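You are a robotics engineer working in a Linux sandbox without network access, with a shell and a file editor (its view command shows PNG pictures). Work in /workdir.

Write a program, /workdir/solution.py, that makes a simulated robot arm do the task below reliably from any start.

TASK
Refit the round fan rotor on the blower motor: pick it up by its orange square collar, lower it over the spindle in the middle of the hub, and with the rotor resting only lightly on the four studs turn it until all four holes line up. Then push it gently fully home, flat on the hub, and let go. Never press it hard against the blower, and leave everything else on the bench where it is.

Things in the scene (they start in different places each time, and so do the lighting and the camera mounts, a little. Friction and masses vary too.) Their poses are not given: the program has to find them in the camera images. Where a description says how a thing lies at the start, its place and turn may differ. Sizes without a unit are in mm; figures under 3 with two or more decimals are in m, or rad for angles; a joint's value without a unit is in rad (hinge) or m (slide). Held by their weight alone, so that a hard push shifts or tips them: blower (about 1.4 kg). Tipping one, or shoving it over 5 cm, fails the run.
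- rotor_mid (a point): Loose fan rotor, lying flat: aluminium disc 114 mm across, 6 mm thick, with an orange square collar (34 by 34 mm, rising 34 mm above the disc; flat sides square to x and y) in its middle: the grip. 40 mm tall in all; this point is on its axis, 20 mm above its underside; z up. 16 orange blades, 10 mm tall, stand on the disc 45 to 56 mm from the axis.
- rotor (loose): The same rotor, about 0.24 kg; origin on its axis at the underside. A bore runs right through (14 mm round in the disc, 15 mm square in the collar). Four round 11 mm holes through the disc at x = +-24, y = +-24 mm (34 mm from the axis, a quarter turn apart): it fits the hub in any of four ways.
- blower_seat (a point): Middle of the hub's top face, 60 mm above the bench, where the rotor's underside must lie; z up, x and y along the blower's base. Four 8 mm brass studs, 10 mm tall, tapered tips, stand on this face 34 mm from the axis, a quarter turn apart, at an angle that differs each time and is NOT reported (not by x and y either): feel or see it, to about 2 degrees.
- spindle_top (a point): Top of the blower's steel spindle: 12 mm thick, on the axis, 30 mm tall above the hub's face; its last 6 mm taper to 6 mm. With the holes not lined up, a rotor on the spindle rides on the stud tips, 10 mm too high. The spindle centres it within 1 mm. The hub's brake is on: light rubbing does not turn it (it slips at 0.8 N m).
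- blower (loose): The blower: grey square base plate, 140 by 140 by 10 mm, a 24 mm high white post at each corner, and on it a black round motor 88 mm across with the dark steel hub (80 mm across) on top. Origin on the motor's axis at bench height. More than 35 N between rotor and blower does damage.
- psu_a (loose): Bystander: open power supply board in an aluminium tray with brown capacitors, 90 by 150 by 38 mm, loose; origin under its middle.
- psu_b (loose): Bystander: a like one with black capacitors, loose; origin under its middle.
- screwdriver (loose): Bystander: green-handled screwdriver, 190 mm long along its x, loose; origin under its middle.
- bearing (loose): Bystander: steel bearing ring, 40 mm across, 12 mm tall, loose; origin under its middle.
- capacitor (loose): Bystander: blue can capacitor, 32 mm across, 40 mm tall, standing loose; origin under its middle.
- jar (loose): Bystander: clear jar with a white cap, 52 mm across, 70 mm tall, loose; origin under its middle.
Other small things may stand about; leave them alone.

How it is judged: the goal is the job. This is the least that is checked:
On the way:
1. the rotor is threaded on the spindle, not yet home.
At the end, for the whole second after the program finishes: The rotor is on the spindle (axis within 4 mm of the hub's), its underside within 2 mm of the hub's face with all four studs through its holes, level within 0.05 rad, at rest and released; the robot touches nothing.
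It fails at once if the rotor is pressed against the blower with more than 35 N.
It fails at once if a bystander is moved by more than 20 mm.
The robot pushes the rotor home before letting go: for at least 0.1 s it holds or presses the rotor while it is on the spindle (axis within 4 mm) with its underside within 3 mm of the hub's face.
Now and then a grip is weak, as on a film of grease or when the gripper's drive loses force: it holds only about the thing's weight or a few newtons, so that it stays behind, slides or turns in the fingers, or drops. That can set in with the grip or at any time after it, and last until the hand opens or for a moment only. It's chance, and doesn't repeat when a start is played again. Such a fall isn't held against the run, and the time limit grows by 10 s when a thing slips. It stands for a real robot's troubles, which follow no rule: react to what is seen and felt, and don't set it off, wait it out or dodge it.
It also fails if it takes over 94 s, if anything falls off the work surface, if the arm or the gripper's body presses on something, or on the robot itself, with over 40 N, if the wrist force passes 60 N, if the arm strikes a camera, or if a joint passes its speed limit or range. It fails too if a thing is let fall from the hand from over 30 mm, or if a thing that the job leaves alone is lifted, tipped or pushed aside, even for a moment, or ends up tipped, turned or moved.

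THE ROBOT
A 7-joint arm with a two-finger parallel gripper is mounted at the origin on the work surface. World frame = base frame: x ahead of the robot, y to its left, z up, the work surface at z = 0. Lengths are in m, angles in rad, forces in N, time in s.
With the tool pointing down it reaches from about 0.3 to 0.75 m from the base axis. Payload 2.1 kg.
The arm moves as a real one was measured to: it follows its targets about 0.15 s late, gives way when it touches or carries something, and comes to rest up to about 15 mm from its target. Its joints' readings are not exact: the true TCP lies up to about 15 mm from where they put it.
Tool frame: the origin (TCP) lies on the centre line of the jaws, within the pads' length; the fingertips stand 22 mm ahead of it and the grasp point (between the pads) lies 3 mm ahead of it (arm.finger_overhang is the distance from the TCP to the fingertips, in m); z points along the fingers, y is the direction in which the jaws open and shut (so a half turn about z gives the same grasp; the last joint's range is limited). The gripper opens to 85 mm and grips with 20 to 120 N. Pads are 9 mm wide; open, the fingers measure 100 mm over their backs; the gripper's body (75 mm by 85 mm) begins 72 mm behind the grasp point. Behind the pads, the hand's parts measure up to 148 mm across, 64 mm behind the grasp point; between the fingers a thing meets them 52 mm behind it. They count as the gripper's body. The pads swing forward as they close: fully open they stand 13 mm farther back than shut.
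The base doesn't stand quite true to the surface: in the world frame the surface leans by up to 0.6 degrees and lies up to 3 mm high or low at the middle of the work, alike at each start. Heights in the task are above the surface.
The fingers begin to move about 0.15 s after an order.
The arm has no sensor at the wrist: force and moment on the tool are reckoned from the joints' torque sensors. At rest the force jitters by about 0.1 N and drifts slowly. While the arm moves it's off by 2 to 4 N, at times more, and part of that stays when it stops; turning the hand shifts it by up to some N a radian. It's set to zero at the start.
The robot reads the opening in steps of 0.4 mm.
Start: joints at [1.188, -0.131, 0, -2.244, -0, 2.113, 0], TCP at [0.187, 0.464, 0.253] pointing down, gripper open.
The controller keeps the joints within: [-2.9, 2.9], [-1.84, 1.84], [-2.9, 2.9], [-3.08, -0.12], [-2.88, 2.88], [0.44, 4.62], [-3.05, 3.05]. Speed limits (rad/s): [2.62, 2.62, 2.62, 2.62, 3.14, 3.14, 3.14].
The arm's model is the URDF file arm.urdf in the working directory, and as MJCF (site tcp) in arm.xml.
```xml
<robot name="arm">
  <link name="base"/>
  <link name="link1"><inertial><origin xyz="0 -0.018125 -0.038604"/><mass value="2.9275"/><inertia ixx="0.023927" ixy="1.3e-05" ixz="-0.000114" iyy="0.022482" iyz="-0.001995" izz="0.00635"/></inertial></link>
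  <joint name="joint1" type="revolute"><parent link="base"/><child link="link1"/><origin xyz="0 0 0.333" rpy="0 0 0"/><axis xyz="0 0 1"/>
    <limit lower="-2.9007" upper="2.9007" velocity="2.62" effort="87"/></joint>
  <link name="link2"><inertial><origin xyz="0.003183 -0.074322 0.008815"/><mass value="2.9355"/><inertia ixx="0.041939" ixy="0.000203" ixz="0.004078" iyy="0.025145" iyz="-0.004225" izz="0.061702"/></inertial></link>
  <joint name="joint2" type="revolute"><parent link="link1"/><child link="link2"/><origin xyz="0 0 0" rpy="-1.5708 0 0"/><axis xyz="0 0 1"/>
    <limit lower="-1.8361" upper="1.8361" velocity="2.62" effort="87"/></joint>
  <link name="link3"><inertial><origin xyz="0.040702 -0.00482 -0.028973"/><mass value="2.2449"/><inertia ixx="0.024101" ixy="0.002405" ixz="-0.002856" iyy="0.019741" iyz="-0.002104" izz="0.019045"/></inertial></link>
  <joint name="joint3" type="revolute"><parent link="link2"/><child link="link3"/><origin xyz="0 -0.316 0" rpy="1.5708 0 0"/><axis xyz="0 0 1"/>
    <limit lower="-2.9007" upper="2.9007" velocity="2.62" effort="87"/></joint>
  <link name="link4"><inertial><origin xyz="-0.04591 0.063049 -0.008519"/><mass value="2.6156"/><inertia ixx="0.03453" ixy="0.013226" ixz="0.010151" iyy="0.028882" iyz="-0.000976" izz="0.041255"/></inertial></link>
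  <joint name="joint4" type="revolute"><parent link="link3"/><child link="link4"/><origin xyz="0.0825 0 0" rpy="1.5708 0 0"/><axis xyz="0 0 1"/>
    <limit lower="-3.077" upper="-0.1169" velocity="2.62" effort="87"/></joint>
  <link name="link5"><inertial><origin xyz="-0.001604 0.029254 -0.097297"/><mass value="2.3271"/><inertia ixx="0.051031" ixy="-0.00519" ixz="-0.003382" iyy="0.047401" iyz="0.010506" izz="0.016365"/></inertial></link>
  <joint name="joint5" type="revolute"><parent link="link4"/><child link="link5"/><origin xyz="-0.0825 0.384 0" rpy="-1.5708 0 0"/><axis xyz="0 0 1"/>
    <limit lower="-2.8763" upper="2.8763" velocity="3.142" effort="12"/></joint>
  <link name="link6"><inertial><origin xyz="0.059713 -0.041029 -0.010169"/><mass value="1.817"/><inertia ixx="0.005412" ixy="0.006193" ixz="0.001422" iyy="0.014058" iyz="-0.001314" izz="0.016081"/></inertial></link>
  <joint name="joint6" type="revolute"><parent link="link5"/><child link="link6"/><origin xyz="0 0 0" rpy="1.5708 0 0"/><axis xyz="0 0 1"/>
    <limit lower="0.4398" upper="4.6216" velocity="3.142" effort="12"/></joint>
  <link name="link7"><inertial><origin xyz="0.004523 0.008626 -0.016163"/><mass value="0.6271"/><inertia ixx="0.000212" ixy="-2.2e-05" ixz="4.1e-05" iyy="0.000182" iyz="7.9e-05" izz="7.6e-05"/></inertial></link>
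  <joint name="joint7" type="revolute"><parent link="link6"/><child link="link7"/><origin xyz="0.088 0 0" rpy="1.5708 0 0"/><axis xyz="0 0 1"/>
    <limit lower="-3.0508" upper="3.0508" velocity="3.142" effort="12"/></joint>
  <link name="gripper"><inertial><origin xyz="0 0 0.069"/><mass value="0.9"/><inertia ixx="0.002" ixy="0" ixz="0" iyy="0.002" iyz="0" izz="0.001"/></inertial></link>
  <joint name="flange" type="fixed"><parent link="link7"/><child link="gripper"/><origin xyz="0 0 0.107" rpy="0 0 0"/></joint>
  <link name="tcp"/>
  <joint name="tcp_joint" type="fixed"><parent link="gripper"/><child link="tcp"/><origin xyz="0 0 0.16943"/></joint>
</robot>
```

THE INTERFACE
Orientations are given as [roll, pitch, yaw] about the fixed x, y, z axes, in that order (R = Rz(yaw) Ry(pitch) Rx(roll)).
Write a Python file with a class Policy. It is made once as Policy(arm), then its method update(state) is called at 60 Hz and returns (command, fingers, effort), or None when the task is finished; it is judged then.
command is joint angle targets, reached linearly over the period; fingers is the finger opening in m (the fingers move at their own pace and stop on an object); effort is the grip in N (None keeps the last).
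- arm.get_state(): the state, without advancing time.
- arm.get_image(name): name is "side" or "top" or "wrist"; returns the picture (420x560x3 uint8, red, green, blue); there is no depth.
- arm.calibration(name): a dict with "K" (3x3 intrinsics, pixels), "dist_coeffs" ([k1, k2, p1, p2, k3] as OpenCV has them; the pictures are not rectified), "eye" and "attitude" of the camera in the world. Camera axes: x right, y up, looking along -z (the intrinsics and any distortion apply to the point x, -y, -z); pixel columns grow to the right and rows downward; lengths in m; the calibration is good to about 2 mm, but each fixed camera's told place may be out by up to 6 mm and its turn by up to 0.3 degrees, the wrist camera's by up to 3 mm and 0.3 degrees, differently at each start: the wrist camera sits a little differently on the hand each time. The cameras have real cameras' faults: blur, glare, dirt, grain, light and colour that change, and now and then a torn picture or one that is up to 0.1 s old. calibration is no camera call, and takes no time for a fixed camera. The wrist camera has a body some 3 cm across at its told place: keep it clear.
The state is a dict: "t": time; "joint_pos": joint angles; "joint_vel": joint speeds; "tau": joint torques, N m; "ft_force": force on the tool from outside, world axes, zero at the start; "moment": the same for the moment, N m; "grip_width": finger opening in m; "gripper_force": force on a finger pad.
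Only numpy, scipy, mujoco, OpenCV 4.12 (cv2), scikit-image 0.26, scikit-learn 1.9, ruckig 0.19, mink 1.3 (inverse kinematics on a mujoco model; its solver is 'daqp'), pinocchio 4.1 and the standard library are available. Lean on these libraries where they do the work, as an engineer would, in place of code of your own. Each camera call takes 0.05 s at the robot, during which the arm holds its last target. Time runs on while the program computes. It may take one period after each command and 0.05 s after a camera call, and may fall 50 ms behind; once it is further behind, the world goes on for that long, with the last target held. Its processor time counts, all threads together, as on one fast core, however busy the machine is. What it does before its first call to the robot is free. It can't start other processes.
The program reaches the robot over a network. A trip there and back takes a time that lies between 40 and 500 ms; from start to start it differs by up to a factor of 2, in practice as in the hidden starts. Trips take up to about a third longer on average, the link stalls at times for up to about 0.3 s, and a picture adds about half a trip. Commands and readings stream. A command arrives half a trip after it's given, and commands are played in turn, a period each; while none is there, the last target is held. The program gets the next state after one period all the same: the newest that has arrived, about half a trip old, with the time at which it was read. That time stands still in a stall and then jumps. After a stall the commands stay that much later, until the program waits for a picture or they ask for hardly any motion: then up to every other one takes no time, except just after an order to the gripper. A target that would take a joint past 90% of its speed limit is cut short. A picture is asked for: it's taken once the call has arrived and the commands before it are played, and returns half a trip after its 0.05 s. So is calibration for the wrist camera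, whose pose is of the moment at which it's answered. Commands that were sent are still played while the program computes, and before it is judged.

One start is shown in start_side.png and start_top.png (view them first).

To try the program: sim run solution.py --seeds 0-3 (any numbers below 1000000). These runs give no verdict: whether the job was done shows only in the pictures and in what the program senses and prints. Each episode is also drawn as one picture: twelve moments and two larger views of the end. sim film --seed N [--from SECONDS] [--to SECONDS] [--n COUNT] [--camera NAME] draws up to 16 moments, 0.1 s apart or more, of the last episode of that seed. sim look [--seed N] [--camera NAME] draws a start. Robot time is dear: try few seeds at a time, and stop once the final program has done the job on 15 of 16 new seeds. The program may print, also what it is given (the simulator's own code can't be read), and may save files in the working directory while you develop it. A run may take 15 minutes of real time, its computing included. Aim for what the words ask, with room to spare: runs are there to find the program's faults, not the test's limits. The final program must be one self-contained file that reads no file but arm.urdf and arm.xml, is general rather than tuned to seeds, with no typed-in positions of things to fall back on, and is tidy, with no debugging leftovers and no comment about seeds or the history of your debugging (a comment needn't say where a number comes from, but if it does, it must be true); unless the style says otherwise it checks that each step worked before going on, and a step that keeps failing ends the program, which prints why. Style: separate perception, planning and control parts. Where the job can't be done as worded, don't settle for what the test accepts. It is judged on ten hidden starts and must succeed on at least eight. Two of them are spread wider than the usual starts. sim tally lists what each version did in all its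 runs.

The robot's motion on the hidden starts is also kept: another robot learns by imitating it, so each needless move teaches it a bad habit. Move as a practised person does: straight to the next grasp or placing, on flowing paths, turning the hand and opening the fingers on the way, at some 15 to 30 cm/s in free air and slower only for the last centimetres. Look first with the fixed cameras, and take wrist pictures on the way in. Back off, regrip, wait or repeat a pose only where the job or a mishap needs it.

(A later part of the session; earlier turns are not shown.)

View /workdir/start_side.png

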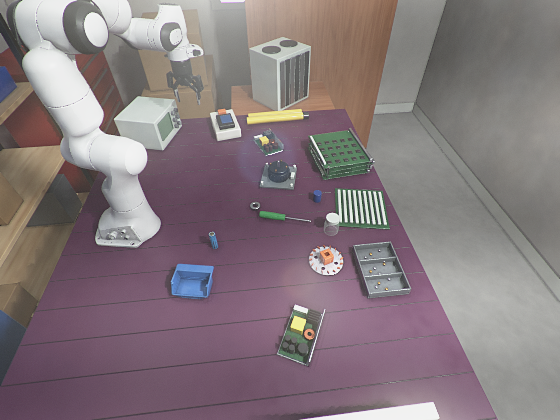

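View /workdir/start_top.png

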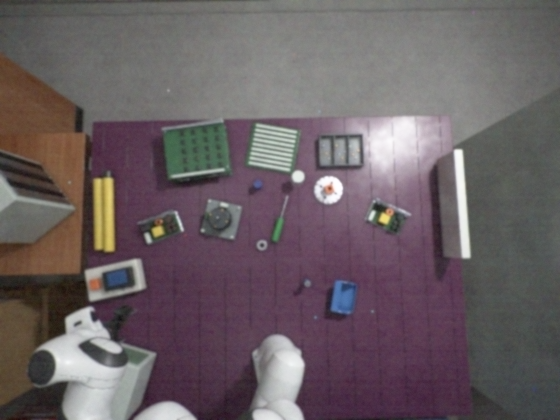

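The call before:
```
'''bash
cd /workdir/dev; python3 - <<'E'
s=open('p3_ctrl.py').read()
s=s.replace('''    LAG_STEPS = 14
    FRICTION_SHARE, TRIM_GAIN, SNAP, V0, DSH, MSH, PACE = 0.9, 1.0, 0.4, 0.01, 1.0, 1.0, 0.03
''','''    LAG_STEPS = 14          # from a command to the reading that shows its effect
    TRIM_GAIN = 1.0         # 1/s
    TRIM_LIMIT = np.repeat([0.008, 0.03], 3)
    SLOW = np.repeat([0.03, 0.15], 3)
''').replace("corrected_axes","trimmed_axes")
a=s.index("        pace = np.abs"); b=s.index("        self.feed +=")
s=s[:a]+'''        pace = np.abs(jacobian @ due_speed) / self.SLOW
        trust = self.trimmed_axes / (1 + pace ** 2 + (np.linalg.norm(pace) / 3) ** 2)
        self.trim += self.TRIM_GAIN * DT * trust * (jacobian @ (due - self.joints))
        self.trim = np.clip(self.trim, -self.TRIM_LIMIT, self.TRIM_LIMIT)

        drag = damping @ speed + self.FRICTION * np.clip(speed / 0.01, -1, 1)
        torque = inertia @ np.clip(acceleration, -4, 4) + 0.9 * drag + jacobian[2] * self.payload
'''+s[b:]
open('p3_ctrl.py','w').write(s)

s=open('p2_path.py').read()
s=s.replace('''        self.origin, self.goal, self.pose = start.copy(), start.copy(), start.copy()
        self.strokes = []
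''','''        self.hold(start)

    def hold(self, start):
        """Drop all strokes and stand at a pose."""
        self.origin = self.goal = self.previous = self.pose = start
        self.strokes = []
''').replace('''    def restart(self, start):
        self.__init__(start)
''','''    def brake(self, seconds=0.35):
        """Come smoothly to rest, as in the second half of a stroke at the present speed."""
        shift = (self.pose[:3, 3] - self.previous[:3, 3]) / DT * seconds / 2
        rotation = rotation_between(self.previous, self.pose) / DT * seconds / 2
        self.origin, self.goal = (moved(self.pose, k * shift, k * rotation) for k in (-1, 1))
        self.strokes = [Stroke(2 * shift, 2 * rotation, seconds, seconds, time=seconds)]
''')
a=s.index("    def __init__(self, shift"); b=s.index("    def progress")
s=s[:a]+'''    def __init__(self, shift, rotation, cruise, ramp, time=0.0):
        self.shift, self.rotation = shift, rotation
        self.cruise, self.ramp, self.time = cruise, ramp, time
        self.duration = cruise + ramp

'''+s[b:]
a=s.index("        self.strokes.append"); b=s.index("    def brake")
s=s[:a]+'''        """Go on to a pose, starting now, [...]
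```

View /workdir/m.png

```text
seed 1: ran (14.37 s, 0.21 s of it while the program computed)
  peaks (forces smoothed over 0.04 s; joint_speed as a share of its limit): {'wrist_N': 7.23, 'joint_speed': 0.31}
  printed:
    0.07 mount [ -72.3    3.6 -149.6][-15.  -0. -90.]
    0.07 survey [ 566.4 -182.9    0. ][  0.    0.  -11.3] [587.  257.3   0. ][0. 0. 0.] 0.50
    4.28 pic err [-3.1  1.8  3.   0.7  2.7 -0.5]
         fit rotor [ 575.8 -197.9    7.6][ -0.9  -0.5 -11.9] 0.98
    8.12 pic err [-0.8 -0.9 -0.1  3.4  1.5  8.4]
         fit rotor [612.6 153.3 127.7][  0.4  -0.5 -45. ] 0.95
         fit blower [597.4 247.7   5.9][-0.8 -0.8 -4.4] 0.87
    8.12 look [ 83.6 -50.6  60.2][0.5 0.6 3.9] [ 0.9  2.8 33.5][179.7   0.1   0.4]
    8.12 studs 2.50 50.80
    9.46 pic err [ 0.3 -0.7  0.3  1.6 -0.5  0.2]
         fit rotor [595.8 249.8 107.5][ -0.5  -1.1 -47.2] 0.97
         fit blower [597.2 249.6   8.3][-0.8 -0.8 -4.4] 0.99
    9.46 look [ 0.9 -0.9 39.1][-0.5  0.1 -0.3] [ 0.7  2.7 33.7][180.    0.    0.6]
    11.57 pic err [ 0.4 -0.7 -9.5 -0.2  1.2  0.7]
         fit rotor [596.1 251.1  67.9][  0.1  -1.1 -46.8] 0.98
         fit blower [596.4 250.5   8.1][-0.7 -0.9 -4.3] 0.83
    11.57 look [ 0.5  0.3 -0.2][0.1 0.  0. ] [ 0.7  2.7 33.7][179.9  -0.1   0.5]
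    11.57 pressed 7.27
    13.02 pic err [-0.1  0.8 -1.1  2.2 -0.2  1.8]
         fit rotor [596.7 249.5  66.8][  0.2  -0.9 -46.9] 0.97
         fit blower [597.  248.9   7.2][-0.7 -0.9 -4.4] 0.79
    13.02 look [ 0.5  0.3 -0.5][0.1 0.2 0.1] None
    The rotor is home.
    saved 1
seed 2: ran (15.78 s, 0.66 s of it while the program computed)
  peaks (forces smoothed over 0.04 s; joint_speed as a share of its limit): {'wrist_N': 10.51, 'joint_speed': 0.31}
  printed:
    0.19 mount [ -72.3    3.6 -149.6][-15.  -0. -90.]
    0.19 survey [ 568.  -296.3    0. ][  0.    0.  -11.3] [464.2  97.6   0. ][0. 0. 0.] 62.00
    4.97 pic err [-3.1  2.8  3.5  0.5  1.2  8.4]
         fit rotor [ 564.7 -308.8    7.2][   0.6   -2.2 -104.8] 0.90
    8.80 pic err [ 1.2 -1.5 -0.2  1.7 -3.3 -6.2]
         fit rotor [482.    1.6 127.7][  0.4   0.5 -72.2] 0.70
         fit rotor [484.6  -8.2 138.5][  0.7 -17.5 -74.2] 0.29
         fit rotor [482.    1.6 127.7][  0.4   0.6 -72.2] 0.70
         fit rotor [481.9   1.6 127.7][  0.5   0.6 -72.2] 0.71
         fit rotor [484.7  -8.5 136.2][  1.6 -23.4 -76.9] 0.24
         fit rotor [482.    1.6 127.7][  0.5   0.5 -72.2] 0.71
         fit rotor [482.    1.6 127.7][  0.5   0.6 -72.2] 0.72
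         fit rotor [480.5  -5.  118.1][ -4.5 -17.  -73.7] 0.33
         fit rotor [482.    1.6 127.7][  0.4   0.6 -72.2] 0.70
         fit rotor [482.    1.6 127.7][  0.4   0.6 -72.2] 0.71
         fit rotor [480.6  -5.3 116.8][ -4.2 -16.9 -73.5] 0.36
         fit rotor [480.9   0.  121.4][ -2.5  -7.  -70.4] 0.31
         fit rotor [481.4   1.3 114.2][ -0.9   7.2 -69.1] 0.35
         fit blower [467.8  85.4   3. ][-0.6 -0.6 -0.4] 0.72
         fit blower [467.8  85.3   3.1][-0.7 -0.7 -0.4] 0.71
         fit blower [467.8  85.4   3.1][-0.6 -0.7 -0.4] 0.73
    8.80 look [86.1 -9.4 63.5][0.  1.4 1.2] [ 2.1  0.3 32.8][179.4  -0.7  -0.5]
    8.80 studs 62.50 59.43
    10.42 pic err [ 0.1  0.4 -0.7 -0.7 -0.5 -2.2]
         fit rotor [466.6  86.  105.8][  0.2  -0.7 -72.9] 0.75
         fit rotor [468.   80.4 116. ][  0.5 -13.1 -72.6] 0.21
         fit rotor [466.6  86.  105.8][  0.2  -0.7 -72.9] 0.74
         fit rotor [466.5  86.1 105.1][  0.1   0.9 -73. ] 0.74
         fit rotor [466.6  86.  106.1][ -0.5  -0.9 -72.8] 0.78
         fit rotor [466.6  86.  105.8][  0.2  -0.7 -72.9] 0.75
         fit rotor [466.6  86.  105.8][  0.2  -0.6 -72.9] 0.75
         fit rotor [466.8  86.  112.8][ -0.7 -17.6 -72.7] 0.49
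         fit rotor [466.6  86.  106.1][ -0.5  -0.9 -72.8] 0.78
         fit rotor [464.3  91.3  97.9][ -0.7  10.2 -72.2] 0.28
         fit rotor [465.9  81.8 103.2][ -3.2 -18.4 -73.7] 0.33
         fit rotor [466.8  86.  112.8][ -0.7 -17.5 -72.7] 0.50
         fit rotor [464.3  93.8  86.5][ -0.1  19.  -72.2] 0.23
         fit blower [468.1  87.5   5. ][-0.6 -0.7 -0.3] 0.86
    10.42 look [ 2.4 -1.1 41. ][-0.9 -0.1 -0. ] [ 2.1 -0.3 32.5][-179.6   -0.6   -0.5]
    12.70 pic err [  0.5  -1.7 -10.8  -2.3   1.2  -2.6]
         fit rotor [467.1  89.6  66. ][  0.7  -0.8 -72.5] 0.74
         fit rotor [469.8  79.9  76. ][  1.4 -18.7 -73.7] 0.37
         fit rotor [467.1  89.6  66. ][  0.6  -0.8 -72.5] 0.74
         fit rotor [467.1  89.6  65.9][  1.3  -0.7 -72.4] 0.75
         fit rotor [467.3  89.4  67.6][  0.5  -6.6 -71.9] 0.51
         fit rotor [467.1  89.6  66. ][  0.7  -0.8 -72.5] 0.74
         fit rotor [466.7  89.7  66.8][  0.7  -1.1 -72.9] 0.66
         fit rotor [467.5  89.5  68. ][  0.1 -15.5 -70. ] 0.54
         fit rotor [467.4  89.3  67.1][  0.4  -8.7 -71. ] 0.54
         fit rotor [462.2  93.6  56.9][ -5.2   9.9 -75.3] 0.24
         fit rotor [466.8  85.4  62.4][ -1.  -18.1 -73.2] 0.30
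         fit rotor [467.3  89.6  67.2][  0.5 -15.  -71.5] 0.47
         fit rotor [462.2  94.4  55.8][ -4.8  11.6 -75.2] 0.32
         fit blower [467.6  88.5   5.8][-0.6 -0.7 -0.2] 0.78
    12.70 look [-0.5  0.4  0.2][0.8 0.  0.3] [ 2.   0.1 32.8][179.6  -0.5  -0.7]
    12.70 pressed 11.79
    14.35 pic err [ 0.5  0.9 -1.8  1.4  1.4  3.4]
         fit rotor [466.7  88.   65.1][  0.1  -1.2 -73.1] 0.83
         fit blower [467.4  86.6   4.5][-0.6 -0.7 -0.4] 0.78
    14.35 look [-0.8  0.3  0.6][-0.5 -0.5 -0.2] None
    The rotor is home.
    saved 2
seed 1 drawn, picture: /workdir/pics/film_5_1.png
seed 2 drawn, picture: /workdir/pics/film_5_2.png
2 run
3.56 [ 526.0 -112.6  145.6] e [-27.6  48.5   6.7] [ -1.2  -4.6 111.1] F [-5.7  1.7  0.3] Mz 0.01 w 65.9 0 [-0.1  0.1  0.6]
3.65 [ 538.8 -134.4  141.5] e [-22.5  40.0   5.0] [-1.5 -5.0 92.9] F [-6.5  2.1  0.3] Mz -0.02 w 65.9 0 [-0.2  0.1  0.6]
3.77 [ 553.9 -160.0  136.8] e [-11.4  21.0   1.5] [-1.6 -4.9 53.0] F [-5.7  3.2 -1.3] Mz 0.09 w 65.9 0 [-0.2  0.1  0.6]
3.87 [ 563.3 -175.8  133.8] e [-3.1  7.1 -1.2] [-1.4 -4.2 23.1] F [-5.5  1.2  0.1] Mz -0.04 w 65.9 0 [-0.2  0.1  0.7]
3.96 [ 568.0 -183.3  132.2] e [ 1.6 -0.3 -2.8] [-1.1 -3.3  5.9] F [-5.7  1.0 -0.0] Mz -0.09 w 65.9 0 [-0.3  0.2  0.8]
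4.31 [ 569.5 -184.7  132.0] e [ 2.8 -1.4 -2.9] [-0.2 -2.5  0.9] F [-6.0  2.5 -1.3] Mz -0.03 w 65.9 0 [-0.6  0.3  1.1]
4.41 [ 569.5 -184.7  132.0] e [-1.2  4.6 -0.9] [8.1 0.3 6.5] F [-6.6  2.6 -1.3] Mz -0.05 w 65.9 0 [-0.9  0.5  1.4]
4.51 [ 569.5 -184.7  132.0] e [-5.4 10.7  6.1] [16.5  3.2 12.1] F [-6.5  2.0 -2.0] Mz -0.10 w 65.9 0 [-1.2  0.7  1.7]
4.61 [ 570.3 -186.9  131.6] e [-4.8  9.1 18.8] [14.1  3.5 12.2] F [-7.3  2.7  1.5] Mz -0.13 w 65.9 0 [-1.3  0.7  1.9]
4.72 [ 575.0 -195.7  127.5] e [-0.3  0.6 32.6] [1.5 0.1 5.9] F [-4.7  2.1  1.7] Mz 0.01 w 65.9 0 [-1.3  0.7  1.9]
4.81 [ 575.6 -197.9  116.9] e [ 0.2 -1.2 41.0] [-0.3  1.2  3.7] F [-4.0  1.3  2.8] Mz -0.03 w 65.9 0 [-1.3  0.8  1.9]
4.91 [ 574.4 -197.1   98.7] e [-1.1 -0.2 39.1] [1.2 3.3 4.5] F [-6.0  0.1  0.4] Mz -0.21 w 65.9 0 [-1.3  0.8  1.9]
5.02 [ 574.0 -196.7   75.7] e [-1.6  0.5 27.1] [2.0 3.3 5.2] F [-3.6  2.0  2.8] Mz 0.03 w 65.9 0 [-1.3  0.8  1.9]
5.12 [ 574.4 -196.6   57.0] e [-1.1  0.7 13.4] [2.3 2.1 5.7] F [-4.4  2.2  1.1] Mz -0.01 w 65.9 0 [-1.3  0.8  2.0]
5.21 [ 574.8 -196.5   45.5] e [-0.8  0.7  2.8] [2.2 0.4 6.0] F [-3.9  2.1  0.1] Mz -0.01 w 65.9 0 [-1.2  0.8  2.0]
5.32 [ 575.1 -196.6   40.2] e [-0.5  0.7 -2.5] [ 1.9 -1.1  6.2] F [-5.1  2.2  1.0] Mz -0.04 w 65.9 0 [-1.2  0.8  2.1]
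5.39 [ 575.5 -196.7   40.3] e [-0.1  0.6 -2.3] [ 1.6 -2.0  6.2] F [-5.1  1.7  1.4] Mz -0.08 w 65.9 0 [-1.2  0.7  2.3]
5.51 [ 575.8 -196.8   40.6] e [ 0.3  0.4 -2.0] [ 1.4 -2.7  6.2] F [-5.9  0.9  1.2] Mz -0.17 w 55.2 0 [-1.2  0.7  2.5]
5.62 [ 575.9 -196.7   40.6] e [ 0.3  0.5 -2.0] [ 1.4 -2.8  6.2] F [-5.4  1.0  2.0] Mz -0.17 w 39.0 0 [-1.2  0.6  2.7]
5.72 [ 576.5 -196.9   41.9] e [ 0.9  0.4 -1.1] [ 0.8 -4.5  6.4] F [-5.8  1.0 -0.9] Mz -0.18 w 31.6 72 [-1.3  0.6  2.9]
5.81 [ 576.2 -196.7   41.4] e [ 0.6  0.5 -6.7] [ 1.1 -3.6  6.4] F [-5.5  0.3  0.3] Mz -0.21 w 31.6 73 [-1.4  0.5  3.0]
5.91 [ 576.2 -196.7   41.4] e [  0.6   0.5 -20.8] [ 1.1 -3.6  6.4] F [-5.7  0.5 -0.7] Mz -0.19 w 31.6 72 [-1.4  0.5  3.1]
6.00 [ 576.5 -196.9   42.6] e [  1.0   0.4 -41.7] [ 0.7 -4.7  6.4] F [-7.3  0.0 -3.6] Mz -0.25 w 31.6 72 [-1.5  0.4  3.2]
6.10 [ 576.8 -197.0   51.5] e [  1.0  -1.0 -57.8] [ 0.3 -4.8  8.1] F [-5.9  2.0 -7.4] Mz -0.08 w 31.6 72 [-1.6  0.4  3.2]
6.20 [ 576.9 -197.4   71.6] e [  0.6  -7.2 -61.7] [-1.0 -5.4 17.1] F [-7.2  2.9 -4.8] Mz -0.08 w 31.6 72 [-1.6  0.4  3.2]
6.32 [ 577.1 -197.7  104.7] e [ -0.7 -20.8 -46.4] [-2.9 -5.3 37.6] F [-5.5  2.1 -3.0] Mz -0.01 w 31.6 72 [-1.6  0.4  3.2]
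6.42 [ 577.1 -194.4  132.5] e [ -3.0 -38.3 -27.1] [-4.3 -4.6 63.7] F [-5.1  0.2 -3.2] Mz -0.08 w 31.6 72 [-1.6  0.4  3.2]
6.51 [ 577.7 -184.1  152.3] e [ -5.3 -54.1  -8.8] [-5.2 -2.9 88.8] F [-4.6 -1.4 -1.1] Mz -0.16 w 31.6 72 [-1.6  0.4  3.2]
6.61 [ 579.9 -163.8  163.6] e [ -6.1 -61.7   2.5] [ -5.2  -0.1 104.1] F [-5.6 -1.1 -1.4] Mz -0.22 w 31.6 72 [-1.6  0.4  3.2]
6.71 [ 582.9 -136.4  163.9] e [ -6.2 -62.1   2.8] [ -4.9   3.5 108.4] F [-6.2  0.5 -1.3] Mz -0.17 w 31.6 72 [-1.6  0.4  3.1]
6.80 [ 584.6 -108.6  160.1] e [ -7.5 -62.2  -1.0] [ -3.5  10.1 109.9] F [-4.3  1.4 -3.3] Mz -0.13 w 31.6 72 [-1.6  0.4  3.1]
6.92 [588.5 -75.6 158.5] e [ -6.7 -56.9  -2.7] [-3.6 10.4 99.3] F [-5.1  1.5 -2.8] Mz -0.18 w 31.6 72 [-1.6  0.4  3.1]
6.99 [590.9 -55.4 158.9] e [ -7.3 -64.6  -2.2] [ -4.3   9.0 109.1] F [-4.6  0.6 -2.1] Mz -0.21 w 31.6 72 [-1.6  0.4  3.2]
7.12 [594.4 -21.5 160.1] e [ -6.9 -58.5  -1.0] [-4.5  5.1 97.0] F [-6.6  1.4 -1.9] Mz -0.28 w 31.6 72 [-1.6  0.4  3.2]
7.20 [597.1   1.7 161.4] e [ -7.3 -63.1   0.3] [ -5.0   1.0 104.3] F [-6.6  0.1 -2.2] Mz -0.36 w 31.6 72 [-1.6  0.4  3.2]
7.30 [600.0  29.9 162.3] e [ -7.4 -62.6   1.2] [ -5.1  -1.6 104.1] F [-6.4  1.3 -4.1] Mz -0.30 w 31.6 72 [-1.6  0.4  3.2]
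7.41 [603.1  60.2 162.2] e [ -7.0 -57.6   1.1] [-4.8 -2.3 96.2] F [-7.5  1.7 -1.3] Mz -0.37 w 31.6 72 [-1.6  0.4  3.1]
7.50 [605.9  85.6 161.8] e [ -6.3 -51.4   0.7] [-4.4 -2.4 86.0] F [-6.4  1.9 -2.5] Mz -0.32 w 31.6 72 [-1.6  0.4  3.1]
7.61 [609.3 114.8 161.5] e [ -4.2 -33.7   0.3] [-3.4 -2.6 57.3] F [-6.7  3.6 -3.9] Mz -0.34 w 31.6 72 [-1.6  0.4  3.1]
7.71 [612.0 137.1 161.3] e [ -2.0 -16.0   0.1] [-2.7 -2.6 28.1] F [-5.6  4.1 -1.8] Mz -0.32 w 31.6 72 [-1.6  0.4  3.1]
7.82 [613.8 151.7 161.2] e [-0.2 -2.1  0.1] [-2.6 -2.2  3.6] F [-6.9  3.5 -2.0] Mz -0.43 w 31.6 72 [-1.6  0.4  3.1]
8.20 [614.9 154.7 161.3] e [0.8 0.8 0.1] [-3.4 -1.5 -8.4] F [-5.7  3.0 -1.7] Mz -0.30 w 31.6 72 [-1.7  0.3  3.1]
8.30 [614.8 154.7 161.3] e [ 1.2 -1.6  0.6] [-2.9 -1.4 -7.3] F [-6.2  2.7 -1.4] Mz -0.34 w 31.6 72 [-1.7  0.2  3.1]
8.41 [614.8 154.7 161.3] e [ 2.5 -9.6  2.3] [-1.6 -1.1 -3.8] F [-6.5  3.2 -1.7] Mz -0.34 w 31.6 72 [-1.8  0.1  3.1]
8.51 [614.6 155.7 161.2] e [  4.5 -23.0   5.1] [ 0.9 -0.4  4.1] F [-6.2  1.4 -1.4] Mz -0.36 w 31.6 72 [-1.9  0.0  3.1]
8.61 [612.6 162.1 160.1] e [  5.6 -35.2   7.8] [ 3.6  2.0 15.8] F [-6.2  2.7 -2.0] Mz -0.31 w 31.6 72 [-1.9  0.0  3.1]
8.69 [609.7 172.8 157.9] e [  5.8 -43.8   9.5] [ 5.8  4.3 23.0] F [-6.7  1.4 -2.4] Mz -0.37 w 31.6 72 [-1.9 -0.0  3.1]
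8.80 [605.7 193.5 153.8] e [  4.6 -40.1   8.9] [ 5.6  4.5 24.1] F [-6.4  1.3 -1.8] Mz -0.38 w 31.6 72 [-1.9 -0.0  3.0]
8.91 [601.8 216.8 149.1] e [  2.5 -28.4   6.5] [ 3.9  3.5 20.0] F [-7.0  1.6 -3.2] Mz -0.44 w 31.6 72 [-1.8 -0.0  3.1]
9.00 [599.1 234.0 145.4] e [  0.7 -16.2   3.8] [ 1.6  3.0 14.1] F [-6.4  3.2 -2.5] Mz -0.37 w 31.6 72 [-1.8 -0.0  3.1]
9.10 [597.5 247.2 142.4] e [-0.8 -3.8  1.0] [-0.5  1.9  6.9] F [-7.0  2.8 -2.6] Mz -0.44 w 31.6 72 [-1.7 -0.1  3.1]
9.19 [597.3 252.4 141.2] e [-1.1  1.4 -0.2] [-1.2  1.1  2.7] F [-6.0  4.0 -1.3] Mz -0.33 w 31.6 72 [-1.6 -0.1  3.1]
9.53 [598.0 251.7 141.2] e [-0.3  0.4 -0.4] [-2.0  1.2 -0.8] F [-6.8  3.9 -2.1] Mz -0.34 w 31.6 72 [-1.5 -0.2  3.1]
9.62 [598.0 251.7 141.2] e [ 0.0 -0.6 -0.5] [-3.8  4.9 -3.8] F [-6.6  4.4 -1.7] Mz -0.34 w 31.6 72 [-1.5 -0.3  3.1]
9.72 [598.0 251.7 141.2] e [ 0.1 -1.1  1.8] [-4.6  6.7 -5.2] F [-6.5  4.2 -1.7] Mz -0.33 w 31.6 72 [-1.5 -0.4  3.1]
9.83 [598.1 252.0 141.2] e [ 0.2 -0.8  5.3] [-4.1  5.6 -4.3] F [-6.9  3.6 -1.6] Mz -0.39 w 31.6 72 [-1.5 -0.4  3.1]
9.92 [598.2 252.6 140.5] e [ 0.2 -0.2  8.2] [-3.0  3.2 -2.1] F [-7.7  3.8 -2.2] Mz -0.43 w 31.6 72 [-1.5 -0.4  3.1]
10.03 [597.5 252.3 137.3] e [-0.5 -0.3  8.5] [-2.7  2.7 -1.9] F [-6.0  3.4 -1.5] Mz -0.32 w 31.6 72 [-1.5 -0.3  3.1]
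10.13 [597.1 252.2 133.7] e [-1.0 -0.4  8.4] [-2.6  2.9 -1.7] F [-5.4  3.2 -0.5] Mz -0.27 w 31.6 72 [-1.4 -0.3  3.1]
10.22 [597.0 252.2 130.4] e [-1.1 -0.3  8.5] [-2.4  2.7 -1.6] F [-6.0  3.0 -3.2] Mz -0.33 w 31.6 72 [-1.3 -0.3  3.1]
10.32 [597.1 252.3 126.8] e [-1.0 -0.2  8.4] [-2.2  2.3 -1.4] F [-6.6  3.3 -0.4] Mz -0.37 w 31.6 72 [-1.3 -0.2  3.1]
10.43 [597.2 252.4 123.0] e [-1.0 -0.1  8.1] [-1.9  2.0 -1.3] F [-5.9  4.2 -0.5] Mz -0.30 w 31.6 72 [-1.3 -0.2  3.1]
10.53 [597.3 252.5 119.5] e [-0.9  0.1  8.2] [-1.7  1.7 -1.1] F [-6.5  5.1 -1.8] Mz -0.30 w 31.6 72 [-1.3 -0.2  3.1]
10.63 [597.4 252.6 116.0] e [-0.9  0.2  8.2] [-1.5  1.5 -1.0] F [-6.0  3.6 -2.1] Mz -0.30 w 31.6 72 [-1.3 -0.2  3.1]
10.72 [597.4 252.6 113.1] e [-0.9  0.3  8.8] [-1.4  1.5 -0.9] F [-6.0  2.8 -1.4] Mz -0.32 w 31.6 72 [-1.3 -0.2  3.1]
10.83 [597.4 252.7 109.0] e [-1.0  0.4  8.2] [-1.2  1.5 -0.7] F [-4.9  4.2 -1.4] Mz -0.19 w 31.6 72 [-1.3 -0.2  3.1]
10.91 [597.4 252.7 106.4] e [-1.0  0.5  9.0] [-1.2  1.5 -0.6] F [-5.9  3.8 -2.1] Mz -0.30 w 31.6 72 [-1.3 -0.2  3.1]
11.03 [597.4 252.8 102.3] e [-1.1  0.6  8.2] [-1.1  1.5 -0.5] F [-5.0  4.5 -2.1] Mz -0.20 w 31.6 72 [-1.3 -0.2  3.1]
11.13 [598.1 252.9 101.7] e [-0.4  0.7  9.3] [ 0.1 -0.9 -0.7] F [-7.5  3.6  2.0] Mz -0.27 w 31.6 73 [-1.3 -0.2  3.1]
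11.22 [598.1 252.9 101.6] e [-0.4  0.7  9.5] [ 0.2 -1.1 -0.7] F [-8.3  2.3  5.3] Mz -0.29 w 31.6 73 [-1.3 -0.2  3.1]
11.33 [598.1 252.9 101.6] e [-0.4  0.7  9.5] [ 0.2 -1.2 -0.7] F [-8.3  2.3  5.6] Mz -0.29 w 31.6 73 [-1.3 -0.2  3.1]
11.66 [598.1 252.9 101.6] e [-0.3  0.6  8.4] [ 0.2 -1.0 -0.6] F [-8.0  2.2  5.7] Mz -0.30 w 31.6 73 [-1.3 -0.2  3.1]
11.75 [598.1 252.9 101.6] e [-0.2  0.3  4.5] [ 0.1 -0.5 -0.3] F [-8.1  2.5  5.5] Mz -0.29 w 31.6 73 [-1.3 -0.2  3.1]
11.87 [598.1 252.8 101.5] e [-0.1  0.0  0.8] [-0.0 -0.0 -0.1] F [-5.4  3.4 -2.0] Mz -0.33 w 33.9 6 [-1.3 -0.2  3.1]
11.96 [597.6 252.6 100.9] e [-0.6 -0.2 -0.7] [-0.6  1.3 -0.0] F [-5.4  3.5  0.1] Mz -0.26 w 47.5 0 [-1.2 -0.2  3.1]
12.06 [597.6 252.6 100.9] e [-0.6 -0.2 -2.3] [-0.6  1.3 -0.0] F [-5.4  3.1  0.8] Mz -0.29 w 62.6 0 [-1.2 -0.2  3.0]
12.17 [597.6 252.6 100.9] e [ -0.5  -0.2 -10.1] [-0.5  1.2  0.0] F [-5.2  2.9  0.1] Mz -0.27 w 65.9 0 [-1.1 -0.2  3.0]
12.27 [597.7 252.7 101.2] e [ -0.5  -0.2 -24.8] [-0.4  0.9 -0.0] F [-5.5  3.0 -0.4] Mz -0.29 w 65.9 0 [-1.1 -0.2  3.1]
12.37 [598.8 253.1 105.8] e [  0.6   0.2 -38.6] [ 0.9 -2.3 -0.1] F [-7.4  3.3 -2.9] Mz -0.41 w 65.9 0 [-1.1 -0.2  3.1]
12.45 [599.8 253.4 117.0] e [  1.6   0.5 -43.3] [ 1.3 -4.0 -0.5] F [-6.1  4.3 -2.8] Mz -0.29 w 65.9 0 [-1.1 -0.2  3.1]
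12.56 [600.5 253.4 139.6] e [  2.3   0.6 -29.6] [ 1.2 -5.4 -1.1] F [-6.0  3.3 -0.3] Mz -0.34 w 65.9 0 [-1.2 -0.2  3.1]
12.66 [600.1 253.0 160.2] e [  1.9   0.2 -11.3] [ 0.6 -5.4 -1.1] F [-7.0  3.9  1.2] Mz -0.36 w 65.9 0 [-1.2 -0.2  3.1]
```

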